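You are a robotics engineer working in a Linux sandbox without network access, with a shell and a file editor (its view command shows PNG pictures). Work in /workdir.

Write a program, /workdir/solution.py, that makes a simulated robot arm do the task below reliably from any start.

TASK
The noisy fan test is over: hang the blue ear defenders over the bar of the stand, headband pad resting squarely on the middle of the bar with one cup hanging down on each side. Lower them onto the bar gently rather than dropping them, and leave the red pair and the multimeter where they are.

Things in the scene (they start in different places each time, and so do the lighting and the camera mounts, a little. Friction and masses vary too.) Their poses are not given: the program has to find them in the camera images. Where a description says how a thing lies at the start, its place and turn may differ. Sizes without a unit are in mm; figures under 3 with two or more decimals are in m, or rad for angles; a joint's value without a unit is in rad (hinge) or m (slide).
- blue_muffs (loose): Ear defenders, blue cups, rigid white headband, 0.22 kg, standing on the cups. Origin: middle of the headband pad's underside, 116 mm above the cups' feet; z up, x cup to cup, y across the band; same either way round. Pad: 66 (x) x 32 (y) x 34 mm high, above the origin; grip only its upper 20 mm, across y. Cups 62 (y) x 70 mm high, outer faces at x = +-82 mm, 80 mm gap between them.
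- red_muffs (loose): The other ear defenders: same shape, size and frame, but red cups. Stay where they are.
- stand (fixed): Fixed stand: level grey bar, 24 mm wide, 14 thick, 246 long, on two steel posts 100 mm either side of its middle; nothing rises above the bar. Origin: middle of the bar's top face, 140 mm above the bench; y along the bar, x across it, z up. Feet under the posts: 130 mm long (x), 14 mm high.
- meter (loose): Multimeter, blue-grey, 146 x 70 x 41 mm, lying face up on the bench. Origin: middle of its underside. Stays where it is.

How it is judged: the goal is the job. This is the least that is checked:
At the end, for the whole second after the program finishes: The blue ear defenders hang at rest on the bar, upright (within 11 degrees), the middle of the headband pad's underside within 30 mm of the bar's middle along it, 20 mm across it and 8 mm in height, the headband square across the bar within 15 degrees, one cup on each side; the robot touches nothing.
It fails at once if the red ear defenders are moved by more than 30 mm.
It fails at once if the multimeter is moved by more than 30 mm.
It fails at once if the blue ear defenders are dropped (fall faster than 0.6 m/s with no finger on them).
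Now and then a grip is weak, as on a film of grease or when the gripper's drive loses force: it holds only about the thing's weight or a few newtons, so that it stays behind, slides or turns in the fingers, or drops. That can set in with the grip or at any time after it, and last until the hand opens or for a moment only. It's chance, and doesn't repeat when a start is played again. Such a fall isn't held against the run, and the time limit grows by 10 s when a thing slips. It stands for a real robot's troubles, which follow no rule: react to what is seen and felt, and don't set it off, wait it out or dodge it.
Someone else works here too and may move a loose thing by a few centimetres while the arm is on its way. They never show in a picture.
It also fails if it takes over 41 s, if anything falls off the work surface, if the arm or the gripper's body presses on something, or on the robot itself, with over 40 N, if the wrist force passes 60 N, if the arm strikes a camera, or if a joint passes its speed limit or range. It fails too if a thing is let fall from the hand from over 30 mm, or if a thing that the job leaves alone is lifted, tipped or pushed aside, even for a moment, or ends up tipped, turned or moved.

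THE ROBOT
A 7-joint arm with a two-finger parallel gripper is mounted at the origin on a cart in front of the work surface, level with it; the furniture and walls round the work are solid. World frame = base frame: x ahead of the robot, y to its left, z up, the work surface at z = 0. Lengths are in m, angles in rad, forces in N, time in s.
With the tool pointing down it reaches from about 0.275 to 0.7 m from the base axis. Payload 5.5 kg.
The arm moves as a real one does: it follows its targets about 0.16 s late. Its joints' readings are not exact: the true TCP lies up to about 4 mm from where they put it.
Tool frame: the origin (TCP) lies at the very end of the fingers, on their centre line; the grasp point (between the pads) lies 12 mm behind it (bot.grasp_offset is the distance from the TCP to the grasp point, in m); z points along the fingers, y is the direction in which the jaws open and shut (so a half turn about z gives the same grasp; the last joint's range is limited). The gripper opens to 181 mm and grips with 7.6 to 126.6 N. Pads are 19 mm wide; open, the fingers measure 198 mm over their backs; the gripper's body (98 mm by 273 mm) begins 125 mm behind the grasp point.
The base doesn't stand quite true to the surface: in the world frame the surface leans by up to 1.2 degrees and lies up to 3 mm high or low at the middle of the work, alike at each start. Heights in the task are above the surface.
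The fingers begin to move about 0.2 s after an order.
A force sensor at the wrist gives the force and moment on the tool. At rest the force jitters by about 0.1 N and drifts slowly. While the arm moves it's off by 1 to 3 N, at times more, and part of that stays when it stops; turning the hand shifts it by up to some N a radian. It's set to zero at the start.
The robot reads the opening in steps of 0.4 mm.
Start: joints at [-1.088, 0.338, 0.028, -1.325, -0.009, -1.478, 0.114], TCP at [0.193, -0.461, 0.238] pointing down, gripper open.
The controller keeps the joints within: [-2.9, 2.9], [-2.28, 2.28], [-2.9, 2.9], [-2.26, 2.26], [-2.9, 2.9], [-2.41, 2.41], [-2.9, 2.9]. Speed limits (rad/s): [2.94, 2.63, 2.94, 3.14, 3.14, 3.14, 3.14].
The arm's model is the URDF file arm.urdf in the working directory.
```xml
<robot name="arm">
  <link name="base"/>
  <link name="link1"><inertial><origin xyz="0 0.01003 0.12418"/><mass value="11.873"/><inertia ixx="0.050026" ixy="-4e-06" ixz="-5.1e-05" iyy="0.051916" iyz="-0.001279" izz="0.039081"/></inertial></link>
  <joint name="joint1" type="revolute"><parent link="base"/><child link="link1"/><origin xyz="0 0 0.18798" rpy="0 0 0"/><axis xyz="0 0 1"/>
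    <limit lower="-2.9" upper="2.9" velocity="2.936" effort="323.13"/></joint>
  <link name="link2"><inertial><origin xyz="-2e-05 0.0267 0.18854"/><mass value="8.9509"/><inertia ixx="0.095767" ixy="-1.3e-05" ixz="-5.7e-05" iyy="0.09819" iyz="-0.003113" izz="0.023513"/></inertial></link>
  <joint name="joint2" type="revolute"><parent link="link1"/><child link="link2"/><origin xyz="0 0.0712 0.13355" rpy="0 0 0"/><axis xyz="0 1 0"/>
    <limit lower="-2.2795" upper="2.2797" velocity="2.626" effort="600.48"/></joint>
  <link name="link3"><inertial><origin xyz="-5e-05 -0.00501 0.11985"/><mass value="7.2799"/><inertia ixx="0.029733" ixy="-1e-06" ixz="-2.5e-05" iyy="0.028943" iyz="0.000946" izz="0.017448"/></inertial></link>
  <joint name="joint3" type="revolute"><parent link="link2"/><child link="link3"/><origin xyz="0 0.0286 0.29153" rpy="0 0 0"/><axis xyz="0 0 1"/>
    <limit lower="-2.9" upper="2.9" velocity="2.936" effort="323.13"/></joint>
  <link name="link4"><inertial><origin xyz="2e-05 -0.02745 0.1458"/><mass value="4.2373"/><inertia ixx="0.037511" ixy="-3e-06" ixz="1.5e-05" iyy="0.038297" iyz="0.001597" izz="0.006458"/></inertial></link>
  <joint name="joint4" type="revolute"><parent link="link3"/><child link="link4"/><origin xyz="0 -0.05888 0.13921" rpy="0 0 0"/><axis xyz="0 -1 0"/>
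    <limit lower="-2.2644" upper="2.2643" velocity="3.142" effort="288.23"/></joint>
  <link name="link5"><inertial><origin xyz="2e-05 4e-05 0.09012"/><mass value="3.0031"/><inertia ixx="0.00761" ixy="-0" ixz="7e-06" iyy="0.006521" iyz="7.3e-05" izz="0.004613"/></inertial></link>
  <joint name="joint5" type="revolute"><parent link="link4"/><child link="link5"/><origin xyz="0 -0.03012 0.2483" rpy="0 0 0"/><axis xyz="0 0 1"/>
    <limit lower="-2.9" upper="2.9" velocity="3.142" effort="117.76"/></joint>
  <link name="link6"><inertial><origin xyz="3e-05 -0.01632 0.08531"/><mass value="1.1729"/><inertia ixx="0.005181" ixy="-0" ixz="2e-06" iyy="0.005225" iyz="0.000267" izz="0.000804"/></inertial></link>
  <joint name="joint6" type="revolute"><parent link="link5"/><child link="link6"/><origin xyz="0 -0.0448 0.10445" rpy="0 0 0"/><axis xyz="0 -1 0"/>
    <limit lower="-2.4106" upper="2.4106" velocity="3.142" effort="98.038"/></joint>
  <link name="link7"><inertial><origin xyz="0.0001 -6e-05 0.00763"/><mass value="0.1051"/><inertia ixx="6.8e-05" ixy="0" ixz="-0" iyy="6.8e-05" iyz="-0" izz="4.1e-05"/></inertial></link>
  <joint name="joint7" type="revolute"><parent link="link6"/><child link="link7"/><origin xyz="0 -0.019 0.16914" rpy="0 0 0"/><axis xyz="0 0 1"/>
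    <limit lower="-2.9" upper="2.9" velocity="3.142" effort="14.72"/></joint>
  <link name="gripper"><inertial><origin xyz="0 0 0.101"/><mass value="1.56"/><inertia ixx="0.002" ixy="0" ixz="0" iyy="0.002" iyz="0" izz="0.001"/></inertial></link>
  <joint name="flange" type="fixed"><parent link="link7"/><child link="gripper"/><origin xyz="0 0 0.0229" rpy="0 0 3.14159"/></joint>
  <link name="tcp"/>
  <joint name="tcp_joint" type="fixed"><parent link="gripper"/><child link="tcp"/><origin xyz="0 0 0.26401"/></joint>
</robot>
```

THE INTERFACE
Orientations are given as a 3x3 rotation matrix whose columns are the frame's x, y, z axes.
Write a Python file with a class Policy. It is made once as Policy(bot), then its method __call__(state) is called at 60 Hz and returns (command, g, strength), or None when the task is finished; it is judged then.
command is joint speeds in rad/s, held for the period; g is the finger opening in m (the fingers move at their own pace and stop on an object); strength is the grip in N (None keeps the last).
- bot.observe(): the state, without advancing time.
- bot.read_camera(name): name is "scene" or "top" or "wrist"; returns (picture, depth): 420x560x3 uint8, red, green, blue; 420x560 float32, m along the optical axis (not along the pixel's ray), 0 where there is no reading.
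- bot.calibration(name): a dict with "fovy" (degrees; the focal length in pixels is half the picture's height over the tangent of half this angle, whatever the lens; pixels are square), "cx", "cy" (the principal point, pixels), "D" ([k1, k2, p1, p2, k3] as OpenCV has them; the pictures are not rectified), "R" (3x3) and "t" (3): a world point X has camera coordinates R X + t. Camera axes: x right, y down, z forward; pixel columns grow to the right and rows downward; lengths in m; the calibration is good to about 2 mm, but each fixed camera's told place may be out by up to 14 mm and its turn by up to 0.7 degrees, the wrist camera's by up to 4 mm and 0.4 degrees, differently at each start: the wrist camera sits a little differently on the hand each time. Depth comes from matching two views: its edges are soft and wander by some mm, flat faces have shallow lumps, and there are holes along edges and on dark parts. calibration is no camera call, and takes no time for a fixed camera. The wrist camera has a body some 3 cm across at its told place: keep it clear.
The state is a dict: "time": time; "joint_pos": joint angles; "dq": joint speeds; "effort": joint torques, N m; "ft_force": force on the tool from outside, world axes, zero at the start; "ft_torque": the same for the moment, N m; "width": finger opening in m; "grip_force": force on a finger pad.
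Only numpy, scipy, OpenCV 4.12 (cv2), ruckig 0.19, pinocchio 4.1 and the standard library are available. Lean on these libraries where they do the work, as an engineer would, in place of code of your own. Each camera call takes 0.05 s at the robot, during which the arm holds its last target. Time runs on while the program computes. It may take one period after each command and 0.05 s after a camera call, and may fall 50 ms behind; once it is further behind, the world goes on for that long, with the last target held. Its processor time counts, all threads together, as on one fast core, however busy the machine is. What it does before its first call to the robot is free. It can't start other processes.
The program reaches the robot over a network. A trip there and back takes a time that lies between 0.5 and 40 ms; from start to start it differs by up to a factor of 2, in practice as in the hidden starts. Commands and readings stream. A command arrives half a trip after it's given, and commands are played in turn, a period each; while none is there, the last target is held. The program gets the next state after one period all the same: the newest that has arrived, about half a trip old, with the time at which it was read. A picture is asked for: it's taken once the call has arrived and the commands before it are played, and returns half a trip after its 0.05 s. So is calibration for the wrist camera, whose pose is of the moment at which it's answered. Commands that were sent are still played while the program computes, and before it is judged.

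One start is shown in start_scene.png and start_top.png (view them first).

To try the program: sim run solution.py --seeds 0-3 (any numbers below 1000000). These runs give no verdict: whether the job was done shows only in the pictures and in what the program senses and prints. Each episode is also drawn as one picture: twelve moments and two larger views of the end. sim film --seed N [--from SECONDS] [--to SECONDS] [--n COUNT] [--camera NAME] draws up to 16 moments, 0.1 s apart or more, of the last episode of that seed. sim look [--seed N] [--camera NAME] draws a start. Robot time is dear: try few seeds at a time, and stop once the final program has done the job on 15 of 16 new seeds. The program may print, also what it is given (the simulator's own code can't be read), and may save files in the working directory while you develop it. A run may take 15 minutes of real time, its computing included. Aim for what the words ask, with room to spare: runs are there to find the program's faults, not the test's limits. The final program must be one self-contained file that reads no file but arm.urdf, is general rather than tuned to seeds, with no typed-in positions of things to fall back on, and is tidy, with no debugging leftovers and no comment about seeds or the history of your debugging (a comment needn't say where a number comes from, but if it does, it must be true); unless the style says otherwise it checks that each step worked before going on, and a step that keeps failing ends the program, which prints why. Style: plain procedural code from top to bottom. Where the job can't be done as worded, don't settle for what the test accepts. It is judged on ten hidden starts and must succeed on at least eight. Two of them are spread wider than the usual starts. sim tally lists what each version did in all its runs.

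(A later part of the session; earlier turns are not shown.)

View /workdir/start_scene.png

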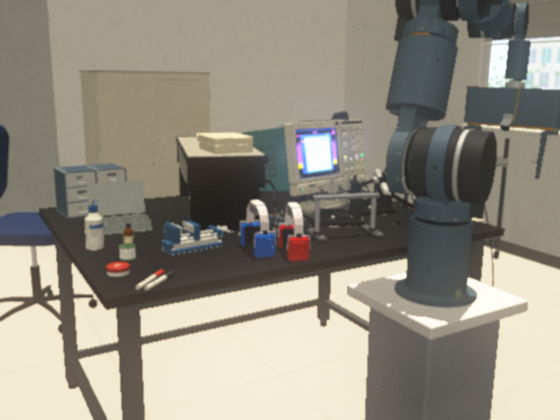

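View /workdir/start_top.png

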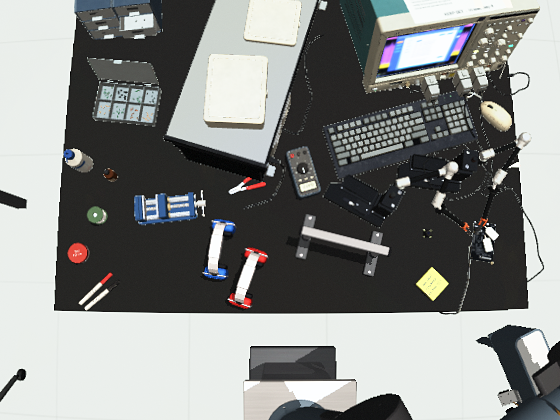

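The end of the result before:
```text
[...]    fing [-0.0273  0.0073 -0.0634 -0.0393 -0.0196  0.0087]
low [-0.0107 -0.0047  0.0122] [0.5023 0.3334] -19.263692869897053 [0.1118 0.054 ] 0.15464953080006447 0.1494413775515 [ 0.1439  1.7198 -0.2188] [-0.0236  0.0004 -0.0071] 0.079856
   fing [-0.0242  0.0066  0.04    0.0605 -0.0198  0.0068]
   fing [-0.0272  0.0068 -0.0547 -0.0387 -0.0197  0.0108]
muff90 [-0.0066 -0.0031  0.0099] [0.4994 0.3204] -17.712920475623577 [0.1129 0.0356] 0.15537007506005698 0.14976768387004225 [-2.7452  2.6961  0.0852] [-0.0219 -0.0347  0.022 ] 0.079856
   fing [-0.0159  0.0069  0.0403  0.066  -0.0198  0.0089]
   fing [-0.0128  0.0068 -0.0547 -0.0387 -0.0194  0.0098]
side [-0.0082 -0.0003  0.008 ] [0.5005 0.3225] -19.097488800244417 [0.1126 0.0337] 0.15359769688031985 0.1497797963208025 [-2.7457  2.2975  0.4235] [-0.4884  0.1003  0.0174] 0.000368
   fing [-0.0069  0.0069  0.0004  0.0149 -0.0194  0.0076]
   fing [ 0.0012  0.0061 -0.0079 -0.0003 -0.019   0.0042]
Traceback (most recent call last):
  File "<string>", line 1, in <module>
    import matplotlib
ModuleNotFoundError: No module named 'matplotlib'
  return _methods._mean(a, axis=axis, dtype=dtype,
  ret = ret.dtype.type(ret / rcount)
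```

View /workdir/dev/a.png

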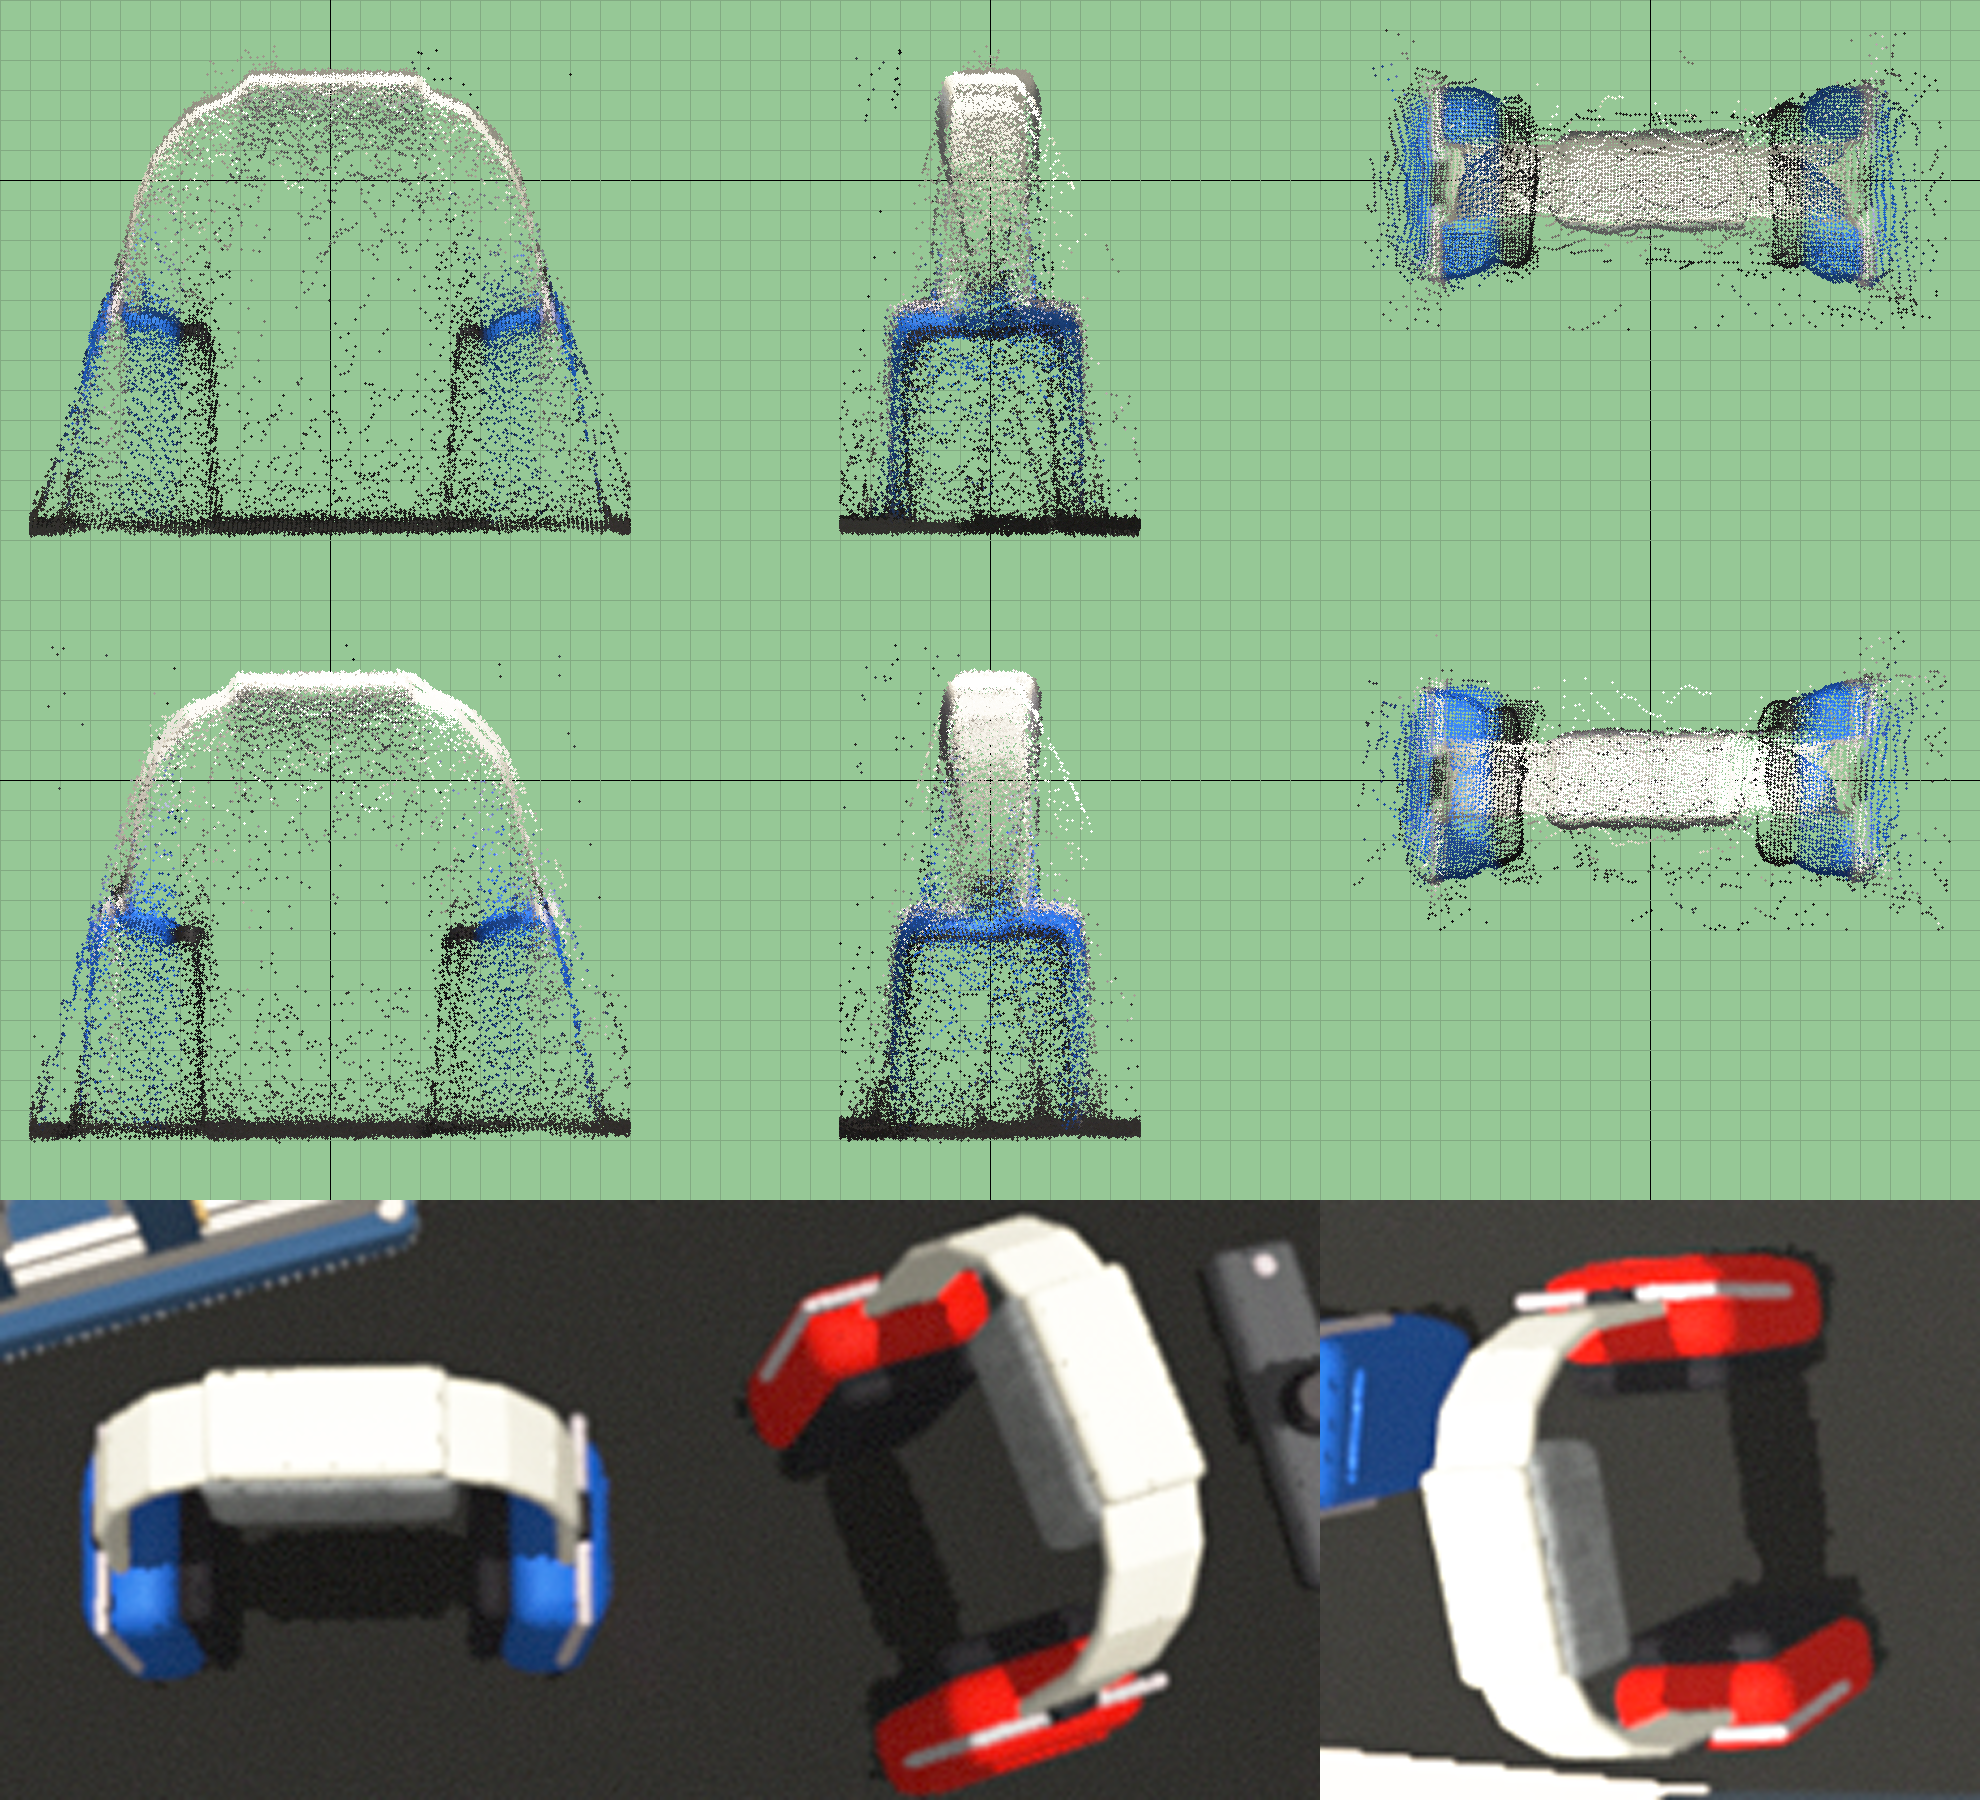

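```bash
cd /workdir; cat > solution.py <<'E'
"""Hang the blue ear defenders over the middle of the stand's bar.

The top camera gives rough places and the wrist camera exact ones. A solid model of the
ear defenders is fitted to the wrist camera's depth after every step: on the bench, in
the hand and on the bar. Steps that take time are generators that yield joint speeds.
"""
from itertools import combinations, product
from types import SimpleNamespace

import cv2
import numpy as np
import pinocchio as pin
import ruckig
from scipy.optimize import least_squares
from scipy.spatial import cKDTree

cv2.setNumThreads(1)

# Ear defenders, in their own frame, and the stand.
PAD_TOP = 0.034
PAD_WIDTH = 0.032
FEET_DEPTH = 0.116
CUP_X, CUP_Z = 0.061, -0.081
CUP_THICKNESS = 0.042
BAND_XZ = np.array([[0.033, 0.027], [0.046, 0.021], [0.055, 0.010], [0.062, -0.005], [0.069, -0.042]])
BAR_HEIGHT, BAR_LENGTH = 0.140, 0.246

# Handling.
DT = 1 / 60
FULL_OPENING = 0.181
JAW_ROOM = 0.038            # opening beyond the width of what is gripped
GRIP_DEPTH = 0.016          # fingertips below the top of the pad
PAD_FORCE, CUP_FORCE = 35.0, 60.0
TRAVEL_HEIGHT = 0.26        # of the fingertips
SEARCH_HEIGHT = 0.37
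CARRY_GAP = 0.03            # of the cups above the bar
FAST, CAREFUL, CREEP = 0.45, 0.2, 0.01
BUMP_FORCE, TOUCH_FORCE = 12.0, 2.5
ATTEMPTS = 5

# Grid on which the top camera's view of the bench is searched.
CELL = 0.005
GRID_CORNER = np.array([0.2, -0.65])
GRID_SHAPE = (110, 260)

ARM = pin.buildModelFromUrdf("arm.urdf")
ARM_DATA = ARM.createData()
TCP = ARM.getFrameId("tcp")


class StepFailed(Exception):
    """A step went wrong; the message says how."""


# ---------------------------------------------------------------- geometry

def pose(x=0.0, y=0.0, z=0.0, roll=0.0, pitch=0.0, yaw=0.0):
    return pin.SE3(pin.rpy.rpyToMatrix(float(roll), float(pitch), float(yaw)), np.array([x, y, z], float))


HALF_TURN = pose(yaw=np.pi)
POINT_DOWN = pose(roll=np.pi)


def local(frame, points):
    return (points - frame.translation) @ frame.rotation


def wrap(angle):
    return (angle + np.pi) % (2 * np.pi) - np.pi


def heading(frame):
    return np.arctan2(frame.rotation[1, 0], frame.rotation[0, 0])


def bearing(frame):
    return np.arctan2(frame.translation[1], frame.translation[0])


def tilt(frame):
    return np.arccos(np.clip(frame.rotation[2, 2], -1, 1))


def level(frame):
    return pose(*frame.translation, yaw=heading(frame))


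def at_height(frame, z):
    return pose(z=z - frame.translation[2]) * frame


def box_distance(points, centre, half_size, rounding=0.0):
    excess = np.abs(points - centre) - half_size + rounding
    return np.linalg.norm(np.maximum(excess, 0), axis=1) + np.minimum(excess.max(axis=1), 0) - rounding


def headband_distance(points):
    """Signed distance to pad and band, for points in the ear defenders' frame."""
    offsets = np.c_[np.abs(points[:, 0]), points[:, 2]][:, None] - BAND_XZ[:-1]
    links = np.diff(BAND_XZ, axis=0)
    along = np.clip((offsets * links).sum(axis=2) / (links ** 2).sum(axis=1), 0, 1)
    off_line = np.linalg.norm(offsets - along[..., None] * links, axis=2).min(axis=1)
    band = box_distance(np.c_[off_line, points[:, 1]], 0, [0.002, 0.013])
    pad = box_distance(points, [0, 0, PAD_TOP / 2], [0.033, PAD_WIDTH / 2, PAD_TOP / 2], 0.003)
    return np.minimum(band, pad)


def cup_distance(points):
    """Signed distance to the nearer cup, for points in the ear defenders' frame."""
    folded = np.c_[np.abs(points[:, 0]), points[:, 1:]]
    return box_distance(folded, [CUP_X, 0, CUP_Z], [CUP_THICKNESS / 2, 0.031, 0.035], 0.008)


def muffs_distance(points):
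    return np.minimum(headband_distance(points), cup_distance(points))


def hand_distance(points, opening):
    """Signed distance to fingers, body and camera, for points in the tool frame."""
    folded = np.c_[points[:, 0], np.abs(points[:, 1]), points[:, 2]]
    return np.min([box_distance(folded, [0, opening / 2 + 0.007, -0.02], [0.011, 0.007, 0.02]),
                   box_distance(folded, [0, opening / 2 + 0.02, -0.09], [0.02, 0.02, 0.05]),
                   box_distance(folded, [0, 0, -0.237], [0.049, 0.137, 0.1]),
                   box_distance(folded, [0.075, 0, -0.28], [0.025, 0.03, 0.06])], axis=0)


# ---------------------------------------------------------------- seeing

def look(robot, camera):
    """Take a picture; return its points in the world, thinned, with their colour classes."""
    picture, depth = robot.bot.read_camera(camera)
    calibration = robot.bot.calibration(camera)
    valid = depth > 0
    if camera == "wrist":
        valid &= cv2.morphologyEx(depth, cv2.MORPH_GRADIENT, np.ones((2, 2))) < 0.008
    rows, columns = np.nonzero(valid)
    focal = depth.shape[0] / 2 / np.tan(np.radians(calibration["fovy"]) / 2)
    matrix = np.array([[focal, 0, calibration["cx"]], [0, focal, calibration["cy"]], [0, 0, 1]])
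    rays = cv2.undistortPoints(np.c_[columns, rows].astype(np.float32), matrix, calibration["D"])[:, 0]
    points = (np.c_[rays, np.ones(len(rays))] * depth[valid][:, None] - calibration["t"]) @ calibration["R"]

    keep = np.flatnonzero((points[:, 2] > -0.05) & (np.hypot(points[:, 0], points[:, 1]) < 1.0))
    voxels = np.round(points[keep] / 0.003).astype(np.int64) @ [1, 1 << 12, 1 << 24]
    keep = keep[np.unique(voxels, return_index=True)[1]]
    tool = tool_pose(robot.state["joint_pos"])
    keep = keep[hand_distance(local(tool, points[keep]), robot.state["width"]) > 0.003]
    hue, saturation, value = cv2.cvtColor(picture, cv2.COLOR_RGB2HSV)[valid][keep].T
    return SimpleNamespace(points=points[keep], tool=tool,
                           blue=(hue > 98) & (hue < 124) & (saturation > 140) & (value > 50),
                           pale=(saturation < 60) & (value > 70))


def fit_bench(points):
    """Coefficients of the bench's plane, z = a x + b y + c."""
    basis = np.c_[points[:, :2], np.ones(len(points))]
    plane = np.zeros(3)
    for band in (0.04, 0.02, 0.01, 0.005):
        near = np.abs(points[:, 2] - basis @ plane) < band
        plane = np.linalg.lstsq(basis[near], points[near, 2], rcond=None)[0]
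    return plane


def heights(points, plane):
    return points[..., 2] - points[..., :2] @ plane[:2] - plane[2]


def footprint(points):
    cells = np.round((points[:, :2] - GRID_CORNER) / CELL).astype(int)
    cells = cells[((cells >= 0) & (cells < GRID_SHAPE)).all(axis=1)]
    grid = np.zeros(GRID_SHAPE, np.float32)
    grid[tuple(cells.T)] = 1
    return grid


def match_outline(terms, name):
    """Best (x, y, yaw) for terms (grid, weight, range of |x|, range of |y|)."""
    u, v = np.mgrid[-31:32, -31:32] * CELL
    matches = []
    for yaw in np.radians(np.arange(-90, 90, 6)):
        x = np.abs(u * np.cos(yaw) + v * np.sin(yaw))
        y = np.abs(v * np.cos(yaw) - u * np.sin(yaw))
        score = 0
        for grid, weight, (x0, x1), (y0, y1) in terms:
            kernel = ((x >= x0) & (x <= x1) & (y >= y0) & (y <= y1)).astype(np.float32)
            score = score + weight * cv2.filter2D(grid, -1, kernel / kernel.sum(), borderType=cv2.BORDER_CONSTANT)
        cell = np.unravel_index(score.argmax(), GRID_SHAPE)
        matches.append((score[cell], *(GRID_CORNER + CELL * np.array(cell)), yaw))
    score, *place = max(matches)
    if score < 0.35:
        raise StepFailed(f"the top camera does not show {name}")
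    return place


def survey(robot):
    """Rough poses of bar and blue ear defenders, and the points of tall clutter."""
    view = look(robot, "top")
    height = heights(view.points, fit_bench(view.points))
    ridges = footprint(view.points[np.abs(height - BAR_HEIGHT) < 0.02])
    raised = footprint(view.points[height > 0.09])
    cups = footprint(view.points[view.blue & (height > 0.02) & (height < 0.12)])
    x, y, yaw = match_outline([(ridges, 1.0, (0, 0.01), (0, 0.12)),
                               (raised, -1.0, (0.025, 0.045), (0, 0.12)),
                               (raised, -0.2, (0, 0.012), (0.13, 0.15))], "the stand")
    bar = pose(x, y, BAR_HEIGHT, yaw=yaw)
    x, y, yaw = match_outline([(ridges, 0.7, (0, 0.04), (0, 0.014)),
                               (cups, 1.0, (0.045, 0.085), (0, 0.032)),
                               (raised, -0.5, (0, 0.04), (0.03, 0.05))], "the blue ear defenders")
    muffs = pose(x, y, FEET_DEPTH, yaw=yaw)
    off_robot = np.linalg.norm(view.points[:, :2] - view.tool.translation[:2] / 2, axis=1) > 0.42
    return bar, muffs, view.points[(height > 0.17) & off_robot]


def fit_bar(view, bench, bar):
    """Refine the bar's pose from the points on its top face."""
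    top = view.points[np.abs(heights(view.points, bench) - BAR_HEIGHT) < 0.005]
    for reach in (0.04, 0.02, 0.016):
        x, y, _ = local(bar, top).T
        strip = np.flatnonzero((np.abs(x) < reach) & (np.abs(y) < BAR_LENGTH / 2 + 0.05))
        strip = strip[np.argsort(y[strip])]
        face = top[max(np.split(strip, np.flatnonzero(np.diff(y[strip]) > 0.012) + 1), key=len)]
        if len(face) < 50:
            raise StepFailed("the wrist camera does not show the bar")
        across = np.linalg.eigh(np.cov(face[:, :2].T))[1][:, 0]
        bar = pose(*face.mean(axis=0), yaw=np.arctan2(across[1], across[0]))
        ends = np.percentile(local(bar, face)[:, 1], [0.5, 99.5])
        bar = bar * pose(y=ends.mean())
    if abs(np.ptp(ends) - BAR_LENGTH) > 0.025:
        raise StepFailed(f"what was taken for the bar is {1000 * np.ptp(ends):.0f} mm long")
    return bar


def likeness(muffs, blue, pale):
    """From 0 to 1: how well blue points lie on both cups and pale ones along the headband."""
    blue, pale = local(muffs, blue), local(muffs, pale)
    on_cups = blue[np.abs(cup_distance(blue)) < 0.006]
    if len(on_cups) < 20:
        return 0.0
    around = box_distance(blue, [0, 0, -0.04], [0.09, 0.04, 0.085]) < 0
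    on_band = pale[np.abs(headband_distance(pale)) < 0.004]
    covered = np.histogram(on_band[:, 0], bins=10, range=(-0.05, 0.05))[0] >= 2
    in_arch = box_distance(pale, [0, 0, -0.07], [0.035, 0.03, 0.045]) < 0
    return covered.mean() * len(on_cups) / (around.sum() + in_arch.sum())


def coloured_points(view, centre, bench):
    """The blue and the pale points that could belong to ear defenders round centre."""
    near = (np.linalg.norm(view.points - centre, axis=1) < 0.17) & (heights(view.points, bench) > 0.012)
    return view.points[near & view.blue], view.points[near & view.pale]


def fit_muffs(view, bench, muffs):
    """Refine a guess of the blue ear defenders' pose; None if they are not there."""
    blue, pale = coloured_points(view, muffs.translation, bench)

    def misfit(change, cups, band):
        frame = pose(*change)
        return np.r_[cup_distance(local(frame, cups)), headband_distance(local(frame, band)), 0.01 * change[3:]]

    for reach in (0.025, 0.007):
        cups, band = local(muffs, blue), local(muffs, pale)
        cups = cups[cup_distance(cups) < reach]
        could_be_bar = (np.abs(band[:, 0]) < 0.035) & (band[:, 2] < 0.008)
        band = band[(headband_distance(band) < reach) & ~could_be_bar]
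        if min(len(cups), len(band)) < 15:
            return None
        sample = (cups[::1 + len(cups) // 250], band[::1 + len(band) // 350])
        change = least_squares(misfit, np.zeros(6), args=sample, loss="cauchy", f_scale=reach / 4,
                               x_scale=[0.01] * 3 + [0.15] * 3, ftol=1e-3, max_nfev=20).x
        muffs = muffs * pose(*change)
    return muffs if likeness(muffs, blue, pale) > 0.6 else None


def find_muffs(view, bench):
    """The blue ear defenders in any pose, from two blue blobs a cup spacing apart, or None."""
    blue = view.points[view.blue & (heights(view.points, bench) < 0.2)]
    if len(blue) < 20:
        return None
    tree = cKDTree(blue)
    blobs = blue
    for _ in range(4):
        blobs = blobs[np.unique(np.round(blobs / 0.02), axis=0, return_index=True)[1]]
        blobs = np.array([blue[near].mean(axis=0) for near in tree.query_ball_point(blobs, 0.045)])
    guesses = []
    for one, other in combinations(blobs, 2):
        spacing = np.linalg.norm(other - one)
        if not 0.10 < spacing < 0.17:
            continue
        x, y, z = (other - one) / spacing
        axle = pose(*(one + other) / 2, pitch=-np.arcsin(z), yaw=np.arctan2(y, x))
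        axle = pose(z=-0.025) * axle    # the blobs lie on the cups' upper sides
        pale = coloured_points(view, axle.translation, bench)[1][::3]
        turns = [axle * pose(roll=roll) * pose(z=-CUP_Z) for roll in np.radians(np.arange(-120, 121, 15))]
        support = [np.sum(headband_distance(local(turn, pale)) < 0.008) for turn in turns]
        guesses.append((max(support), turns[np.argmax(support)]))
    for _, guess in sorted(guesses, key=lambda entry: -entry[0])[:6]:
        muffs = fit_muffs(view, bench, guess)
        if muffs is not None:
            return muffs
    return None


def see_muffs(robot, guess):
    """The blue ear defenders' pose from a fresh wrist picture, or None."""
    robot.view = look(robot, "wrist")
    return fit_muffs(robot.view, robot.bench, guess) or find_muffs(robot.view, robot.bench)


# ---------------------------------------------------------------- moving

def tool_pose(joints):
    pin.framesForwardKinematics(ARM, ARM_DATA, joints)
    return ARM_DATA.oMf[TCP].copy()


def solve_joints(tool, joints, rounds=3):
    """Joint angles for a tool pose, starting from nearby ones and keeping the elbow up."""
    for _ in range(rounds):
        error = pin.log6(tool_pose(joints).actInv(tool)).vector
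        jacobian = pin.computeFrameJacobian(ARM, ARM_DATA, joints, TCP)
        elbow = np.zeros(7)
        elbow[2] = -0.02 * joints[2]
        step = np.linalg.solve(jacobian @ jacobian.T + 1e-5 * np.eye(6), error - jacobian @ elbow)
        joints = joints + elbow + jacobian.T @ step
    return joints


def within_range(joints, margin):
    return np.all(np.abs(joints) < ARM.upperPositionLimit - margin)


def coordinates(tool):
    """Position and roll, pitch, yaw from pointing down; yaw is unwound for the last joint."""
    roll, pitch, yaw = pin.rpy.matrixToRpy((tool * POINT_DOWN).rotation)
    return np.r_[tool.translation, roll, pitch, bearing(tool) + wrap(yaw - bearing(tool))]


def handy_way_round(robot, frame):
    """The frame or its half turn, whichever suits the last joint better."""
    wanted = bearing(frame) + np.clip(robot.coordinates[5] - bearing(frame), -0.5, 0.5)
    return frame if abs(wrap(heading(frame) - wanted)) <= np.pi / 2 else frame * HALF_TURN


def move(robot, tool, speed=FAST, force_limit=BUMP_FORCE):
    """Move the tool in a straight line. Returns False if a force on it ended the move."""
    planner, plan, step = ruckig.Ruckig(6, DT), ruckig.InputParameter(6), ruckig.OutputParameter(6)
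    plan.current_position, plan.target_position = robot.coordinates, coordinates(tool)
    plan.max_velocity = [speed] * 3 + [0.9, 0.9, 1.4]
    plan.max_acceleration = [1.2] * 3 + [3.0, 3.0, 4.0]
    plan.max_jerk = [10.0] * 3 + [25.0] * 3
    plan.synchronization = ruckig.Synchronization.Phase
    rest_force = robot.state["ft_force"]
    touched = lost = False
    progress = ruckig.Result.Working
    while progress == ruckig.Result.Working:
        progress = planner.update(plan, step)
        step.pass_to_input(plan)
        joints = solve_joints(pose(*step.new_position) * POINT_DOWN, robot.joints)
        if not within_range(joints, 0.03):
            raise StepFailed("a move would leave a joint's range")
        speeds = (joints - robot.joints) / DT
        speeds /= max(1.0, np.max(np.abs(speeds) / ARM.velocityLimit) / 0.8)
        robot.joints = robot.joints + speeds * DT
        robot.coordinates = np.array(step.new_position)
        yield speeds
        touched |= np.linalg.norm(robot.state["ft_force"] - rest_force) > force_limit
        lost |= robot.state["width"] < robot.held_width - 0.006
        if touched or lost:
            plan.control_interface = ruckig.ControlInterface.Velocity
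    if lost:
        raise StepFailed("the ear defenders slipped out of the fingers")
    return not touched


def go(robot, tool, speed=FAST):
    """A move that should meet nothing; if it does, back away and fail."""
    start = tool_pose(robot.joints)
    if not (yield from move(robot, tool, speed)):
        here = tool_pose(robot.state["joint_pos"])
        back = start.translation - here.translation
        back *= 0.02 / max(0.02, np.linalg.norm(back))
        yield from move(robot, pose(*back) * here, CAREFUL, np.inf)
        raise StepFailed("the hand bumped into something")


def wait(seconds, until=lambda: False):
    for _ in range(round(seconds / DT)):
        if until():
            return
        yield np.zeros(7)


def settle(robot):
    yield from wait(0.22)
    yield from wait(0.3, lambda: np.abs(robot.state["dq"]).max() < 0.015)


def travel(robot, tool, height=TRAVEL_HEIGHT):
    """Up to height if lower, across, and down to the tool pose."""
    if robot.coordinates[2] < height - 0.005:
        yield from go(robot, at_height(tool_pose(robot.joints), height))
    yield from go(robot, at_height(tool, max(height, tool.translation[2])))
    if tool.translation[2] < height:
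        yield from go(robot, tool, CAREFUL)
    yield from settle(robot)


def open_jaws(robot, opening):
    robot.opening, robot.held_width = min(opening, FULL_OPENING), 0.0
    yield from wait(1.5, lambda: abs(robot.state["width"] - robot.opening) < 0.003)
    if robot.state["width"] < robot.opening - 0.01:
        raise StepFailed("the jaws do not open")


def shut_jaws(robot, width, force):
    robot.opening, robot.force = 0.0, force
    yield from wait(0.3)
    yield from wait(0.7, lambda: robot.state["grip_force"] > 0.7 * force)
    yield from wait(0.1)
    if abs(robot.state["width"] - width) > 0.007:
        raise StepFailed(f"the jaws shut to {1000 * robot.state['width']:.0f} mm, not {1000 * width:.0f} mm")
    robot.held_width = robot.state["width"]


# ---------------------------------------------------------------- steps of the job

def pad_grasp(lean=0.0):
    """The tool's pose in the ear defenders' frame when it grips the top of the pad."""
    return pose(z=PAD_TOP - GRIP_DEPTH, pitch=lean) * POINT_DOWN


def overhead(robot, frame, height):
    """Tool pose pointing down above a frame and lined up with it."""
    return at_height(handy_way_round(robot, level(frame)), height) * POINT_DOWN


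def measure_stand(robot, bar):
    """The bar's exact pose, from above it; also measures the bench."""
    for height in (TRAVEL_HEIGHT, TRAVEL_HEIGHT + 0.04, SEARCH_HEIGHT):
        yield from travel(robot, overhead(robot, bar, height) * pose(x=-0.03), robot.coordinates[2])
        view = look(robot, "wrist")
        robot.bench = fit_bench(view.points)
        try:
            return fit_bar(view, robot.bench, bar)
        except StepFailed as failure:
            reason = failure
    raise reason


def locate_muffs(robot, bar):
    """Look for the blue ear defenders where they last were, then from further off."""
    last = robot.muffs
    x, y, z = last.translation
    lookouts = [(pose(x - 0.05, y), SEARCH_HEIGHT), (pose(x, y, yaw=np.pi / 2), SEARCH_HEIGHT), (bar, SEARCH_HEIGHT)]
    if z < bar.translation[2] + 0.02:
        lookouts.insert(0, (last, TRAVEL_HEIGHT))
    for frame, height in lookouts:
        yield from travel(robot, overhead(robot, frame, height))
        muffs = see_muffs(robot, last)
        if muffs is not None:
            robot.muffs = muffs
            return
    raise StepFailed("the blue ear defenders are nowhere in sight")


def take_hold(robot, grasp, width, force, standoff):
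    """Line up short of the grasp, follow the ear defenders if they moved, go in and grip."""
    robot.opening = min(width + JAW_ROOM, FULL_OPENING)
    short = grasp * pose(z=-standoff)
    yield from travel(robot, robot.muffs * short)
    yield from open_jaws(robot, width + JAW_ROOM)
    for _ in range(ATTEMPTS):
        before, muffs = robot.muffs, see_muffs(robot, robot.muffs)
        if muffs is None:
            raise StepFailed("the ear defenders are not under the hand")
        robot.muffs = muffs if before.actInv(muffs).rotation[0, 0] > 0 else muffs * HALF_TURN
        change = (before * grasp).actInv(robot.muffs * grasp)
        if np.linalg.norm(change.translation) < 0.005 and abs(heading(change)) < 0.1:
            break
        yield from go(robot, robot.muffs * short, CAREFUL)
        yield from settle(robot)
    else:
        raise StepFailed("the ear defenders keep moving")
    yield from go(robot, robot.muffs * grasp, CAREFUL / 2)
    yield from wait(0.1)
    yield from shut_jaws(robot, width, force)
    robot.in_hand = grasp.inverse()
    if check_hold(robot) > 0.015:
        raise StepFailed("the grip is off its mark")


def check_hold(robot):
    """Measure how the ear defenders sit in the hand; returns how far they have shifted."""
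    expected = tool_pose(robot.state["joint_pos"]) * robot.in_hand
    muffs = see_muffs(robot, expected)
    if muffs is None or np.linalg.norm(muffs.translation - expected.translation) > 0.05:
        raise StepFailed("the ear defenders are not seen in the hand")
    robot.muffs = muffs if expected.actInv(muffs).rotation[0, 0] > 0 else muffs * HALF_TURN
    robot.in_hand = robot.view.tool.actInv(robot.muffs)
    shift = expected.actInv(robot.muffs)
    between_cups = np.array([0, 0, CUP_Z])
    return max(np.linalg.norm(shift.translation), np.linalg.norm(shift.act(between_cups) - between_cups))


def holding_at(robot, muffs):
    """The tool pose that puts the held ear defenders at a pose."""
    return muffs * robot.in_hand.inverse()


def set_down(robot, target, retreat):
    """Lower the ear defenders to target until their support is felt, let go and back off."""
    yield from go(robot, holding_at(robot, pose(z=0.015) * target), CAREFUL)
    yield from settle(robot)
    check_hold(robot)
    yield from go(robot, holding_at(robot, pose(z=0.004) * target), CAREFUL / 4)
    yield from settle(robot)
    if (yield from move(robot, holding_at(robot, pose(z=-0.008) * target), CREEP, TOUCH_FORCE)):
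        yield from settle(robot)
        check_hold(robot)
        if abs(target.actInv(robot.muffs).translation[2]) > 0.005:
            raise StepFailed("nothing supports the ear defenders where they were lowered")
    yield from move(robot, pose(z=0.0015) * tool_pose(robot.joints), CAREFUL, np.inf)
    robot.muffs = target
    yield from open_jaws(robot, robot.held_width + JAW_ROOM)
    yield from go(robot, tool_pose(robot.joints) * pose(z=-retreat), CAREFUL)


def hang(robot, bar):
    """Take the upright ear defenders by the pad and lower them onto the middle of the bar."""
    robot.muffs = handy_way_round(robot, robot.muffs)
    yield from take_hold(robot, pad_grasp(), PAD_WIDTH, PAD_FORCE, 0.04)
    origin = robot.muffs
    carry_height = bar.translation[2] + FEET_DEPTH + CARRY_GAP
    yield from go(robot, holding_at(robot, at_height(origin, carry_height)))
    yield from settle(robot)
    if check_hold(robot) > 0.008 and tilt(origin) < 0.1:
        yield from set_down(robot, origin, 0.04)
        raise StepFailed("the ear defenders slid in the fingers and were put back")
    target = handy_way_round(robot, bar)
    yield from go(robot, holding_at(robot, at_height(target, carry_height)))
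    yield from settle(robot)
    if check_hold(robot) > 0.005:
        yield from go(robot, holding_at(robot, at_height(target, carry_height)), CAREFUL)
    yield from set_down(robot, target, 0.1)


def plan_stand_up(robot):
    """Choose a slanting grasp on the fallen ear defenders and a free spot to stand them on."""
    muffs, points = robot.muffs, robot.view.points
    height = heights(points, robot.bench)
    own = muffs_distance(local(muffs, points)) < 0.012
    clutter = np.vstack([points[(height > 0.009) & (height < 0.2) & ~own], robot.tall_clutter])
    clutter = clutter[np.unique(np.round(clutter / 0.012), axis=0, return_index=True)[1]]
    floor = cKDTree(points[(np.abs(height) < 0.009) | own][::4, :2])

    def workable(tool, opening):
        if tilt(tool * POINT_DOWN) > np.radians(62) or abs(tool.rotation[2, 1]) > 0.5:
            return False
        if np.sum(hand_distance(local(tool, clutter), opening) < 0.008) > 1:
            return False
        joints = robot.joints
        for between in np.linspace(robot.coordinates, coordinates(tool), 20):
            joints = solve_joints(pose(*between) * POINT_DOWN, joints)
            if not within_range(joints, 0.12) or min(abs(joints[3]), abs(joints[5])) < 0.3:
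                return False
        return True

    def free(spot):
        corners = [spot.act(np.array([x, y, 0]))[:2] for x, y in product((-0.11, 0, 0.11), (-0.06, 0, 0.06))]
        return (floor.query(corners)[0].max() < 0.02
                and box_distance(local(spot, clutter)[:, :2], 0, [0.1, 0.05]).min() > 0
                and hand_distance(local(spot * pad_grasp(), clutter), PAD_WIDTH + JAW_ROOM).min() > 0.02)

    shifts = sorted(product(np.arange(-0.2, 0.21, 0.04), repeat=2), key=np.linalg.norm)
    spots = []
    for shift, turn in product(shifts, np.radians([0, 45, 90, 135])):
        spot = pose(*(muffs.translation[:2] + shift), yaw=heading(muffs) + turn)
        spot = pose(z=FEET_DEPTH - heights(spot.translation, robot.bench)) * spot
        if len(spots) < 20 and 0.36 < np.linalg.norm(spot.translation[:2]) < 0.66 and free(spot):
            spots.append(spot)

    grasps = [(pad_grasp(lean), PAD_WIDTH, PAD_FORCE) for lean in np.radians([0, 45, -45])]
    for lean, x in product(np.radians([45, -45, 55, -55, 35, -35, 60, -60]), (CUP_X, -CUP_X)):
        grasp = pose(x, 0, CUP_Z, roll=lean) * pose(z=-0.008, yaw=np.pi / 2) * POINT_DOWN
        grasps.append((grasp, CUP_THICKNESS, CUP_FORCE))
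    for (grasp, width, force), way_round in product(grasps, (pose(), HALF_TURN)):
        grasp = grasp * way_round
        if workable(muffs * grasp, width + JAW_ROOM):
            for spot, turn in product(spots, (pose(), HALF_TURN)):
                if workable(spot * turn * grasp, width + JAW_ROOM):
                    return grasp, width, force, spot * turn
    raise StepFailed("the ear defenders have fallen where the hand cannot safely stand them up")


def stand_up(robot):
    """Put fallen ear defenders back on their cups, so that the pad can be gripped."""
    yield from travel(robot, overhead(robot, pose(*robot.muffs.translation) * pose(x=-0.05), SEARCH_HEIGHT))
    robot.muffs = see_muffs(robot, robot.muffs) or robot.muffs
    grasp, width, force, spot = plan_stand_up(robot)
    yield from take_hold(robot, grasp, width, force, 0.07)
    yield from travel(robot, at_height(holding_at(robot, spot), TRAVEL_HEIGHT))
    check_hold(robot)
    yield from set_down(robot, spot, 0.08)


def hangs_well(muffs, bar):
    on_bar = bar.actInv(muffs)
    return (np.all(np.abs(on_bar.translation) < [0.012, 0.018, 0.006])
            and tilt(on_bar) < np.radians(7) and abs(np.sin(heading(on_bar))) < np.sin(np.radians(9)))


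def empty_hand(robot):
    """After a failed step: lower whatever is still held until it is supported, then let go."""
    if robot.held_width:
        robot.muffs = tool_pose(robot.state["joint_pos"]) * robot.in_hand
        yield from settle(robot)
    if robot.held_width and robot.state["width"] > robot.held_width - 0.006:
        room = heights(robot.muffs.translation, robot.bench) - FEET_DEPTH
        yield from move(robot, pose(z=-max(room, 0) - 0.005) * tool_pose(robot.joints), 4 * CREEP, 2 * TOUCH_FORCE)
        robot.muffs = tool_pose(robot.state["joint_pos"]) * robot.in_hand
    yield from open_jaws(robot, max(robot.state["width"] if robot.opening == 0 else 0, PAD_WIDTH) + JAW_ROOM)


def job(robot):
    robot.joints = robot.state["joint_pos"].copy()
    robot.coordinates = coordinates(tool_pose(robot.joints))
    try:
        bar, robot.muffs, robot.tall_clutter = survey(robot)
        bar = yield from measure_stand(robot, bar)
    except StepFailed as failure:
        print(f"Giving up: {failure}.")
        return

    for _ in range(ATTEMPTS):
        try:
            yield from empty_hand(robot)
            yield from locate_muffs(robot, bar)
            if tilt(robot.muffs) > np.radians(30):
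                yield from stand_up(robot)
                yield from locate_muffs(robot, bar)
            if tilt(robot.muffs) > np.radians(30):
                raise StepFailed("the ear defenders did not stay standing")
            if not hangs_well(robot.muffs, bar):
                yield from hang(robot, bar)
                yield from locate_muffs(robot, bar)
            if not hangs_well(robot.muffs, bar):
                raise StepFailed("the ear defenders do not hang squarely on the middle of the bar")
            print("Done: the blue ear defenders hang on the bar.")
            return
        except StepFailed as failure:
            reason = failure
            print(f"At {robot.state['time']:.1f} s {reason}.")
    print(f"Giving up after {ATTEMPTS} attempts: {reason}.")


class Policy:
    def __init__(self, bot):
        self.robot = SimpleNamespace(
            bot=bot, state=None,
            joints=None, coordinates=None,                  # the arm's commanded target
            opening=PAD_WIDTH + JAW_ROOM, force=PAD_FORCE,  # the gripper's orders
            held_width=0.0, in_hand=None,                   # the present grip; width 0 without one
            view=None, bench=None, tall_clutter=None, muffs=None)
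        self.steps = job(self.robot)

    def __call__(self, state):
        self.robot.state = state
        speeds = next(self.steps, None)
        return None if speeds is None else (speeds, self.robot.opening, self.robot.force)
E
cat > dev/off.py <<'E'
import sys,glob,pickle,time;sys.path.insert(0,'.')
from solution import *
np.set_printoptions(precision=4,suppress=True,linewidth=160)
def R(e,st): return SimpleNamespace(bot=SimpleNamespace(read_camera=lambda n:e[:2],calibration=lambda n:e[2]),state=st)
def s(T): return None if T is None else (T.translation,np.degrees(pin.rpy.matrixToRpy(T.rotation)).round(1))
if __name__=='__main__':
  for f in sorted(glob.glob('dev/c2_*.pkl')):
    d=pickle.load(open(f,'rb'));t=time.time();bar,m,tall=survey(R(d['top'],d['top'][3]));print(s(bar),s(m),len(tall),tall.min(0),time.time()-t)
    for k in('w0','bar','muff','low','muff90','side'):
        t=time.time();v=look(R(d[k],d[k][3]),'wrist');t1=time.time()
        if k in('w0','bar'): b=fit_bench(v.points)
        if k=='bar':print(s(fit_bar(v,b,bar)))
        t2=time.time();a=fit_muffs(v,b,m);t3=time.time();c=find_muffs(v,b);t4=time.time()
        print(k,s(a),s(c),a and likeness(a,*coloured_points(v,a.translation,b)),'%.2f %.2f %.2f'%(t1-t,t3-t2,t4-t3))
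E
OMP_NUM_THREADS=1 python3 dev/off.py
```

```text
(array([ 0.505, -0.155,  0.14 ]), array([ 0., -0.,  6.])) (array([0.495, 0.305, 0.116]), array([ 0., -0., 78.])) 9553 [ 0.7094 -0.4168  0.1758] 0.47742199897766113
w0 None None None 0.05 0.00 0.00
(array([ 0.5037, -0.1397,  0.1468]), array([   0. ,    0. , -176.5]))
bar None None None 0.08 0.00 0.00
muff (array([0.4842, 0.3391, 0.1238]), array([ 0.1,  0.2, 81. ])) (array([0.4841, 0.3391, 0.1238]), array([ 0.2,  0.2, 80.8])) 0.912 0.06 0.06 0.14
low (array([0.4844, 0.3385, 0.1235]), array([ 0.4,  0.1, 80.6])) (array([0.4844, 0.3385, 0.1235]), array([ 0.4,  0.1, 80.6])) 0.9312714776632303 0.06 0.04 0.17
muff90 (array([0.4855, 0.3386, 0.1249]), array([ 0.6, -0.2, 81.3])) (array([0.4859, 0.3385, 0.1248]), array([ 0.8, -0.3, 81.2])) 0.9695817490494296 0.08 0.04 0.09
side (array([0.4872, 0.3386, 0.1231]), array([ 0.6,  0.3, 80.6])) (array([0.4872, 0.3386, 0.1231]), array([ 0.6,  0.3, 80.6])) 0.9862700228832952 0.08 0.05 0.18
(array([ 0.495, -0.095,  0.14 ]), array([  0.,   0., -18.])) (array([0.495, 0.34 , 0.116]), array([  0.,   0., -18.])) 9273 [ 0.7212 -0.4532  0.1808] 0.427966833114624
w0 None None None 0.05 0.00 0.00
(array([ 0.4775, -0.1005,  0.1439]), array([  0.,  -0., 163.]))
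bar None None None 0.08 0.02 0.00
muff (array([0.4974, 0.3264, 0.1208]), array([ -1.2,   0.4, -18.4])) (array([0.4975, 0.3265, 0.1207]), array([ -1.3,   0.4, -18.4])) 0.9531914893617022 0.07 0.03 0.09
low (array([0.4977, 0.3256, 0.1204]), array([ -1.5,   0.5, -17.4])) (array([0.4978, 0.3255, 0.1203]), array([ -1.3,   0.4, -18. ])) 0.9644268774703557 0.07 0.02 0.09
muff90 (array([0.5001, 0.3206, 0.1204]), array([  0. ,   0.1, -19. ])) (array([0.5001, 0.3205, 0.1204]), array([  0. ,   0.1, -19. ])) 0.9781659388646288 0.06 0.03 0.22
side (array([0.5006, 0.3237, 0.1189]), array([ -1.2,   0.2, -18.7])) (array([0.5006, 0.3237, 0.1189]), array([ -1.2,   0.2, -18.7])) 0.9856459330143541 0.06 0.02 0.14
```

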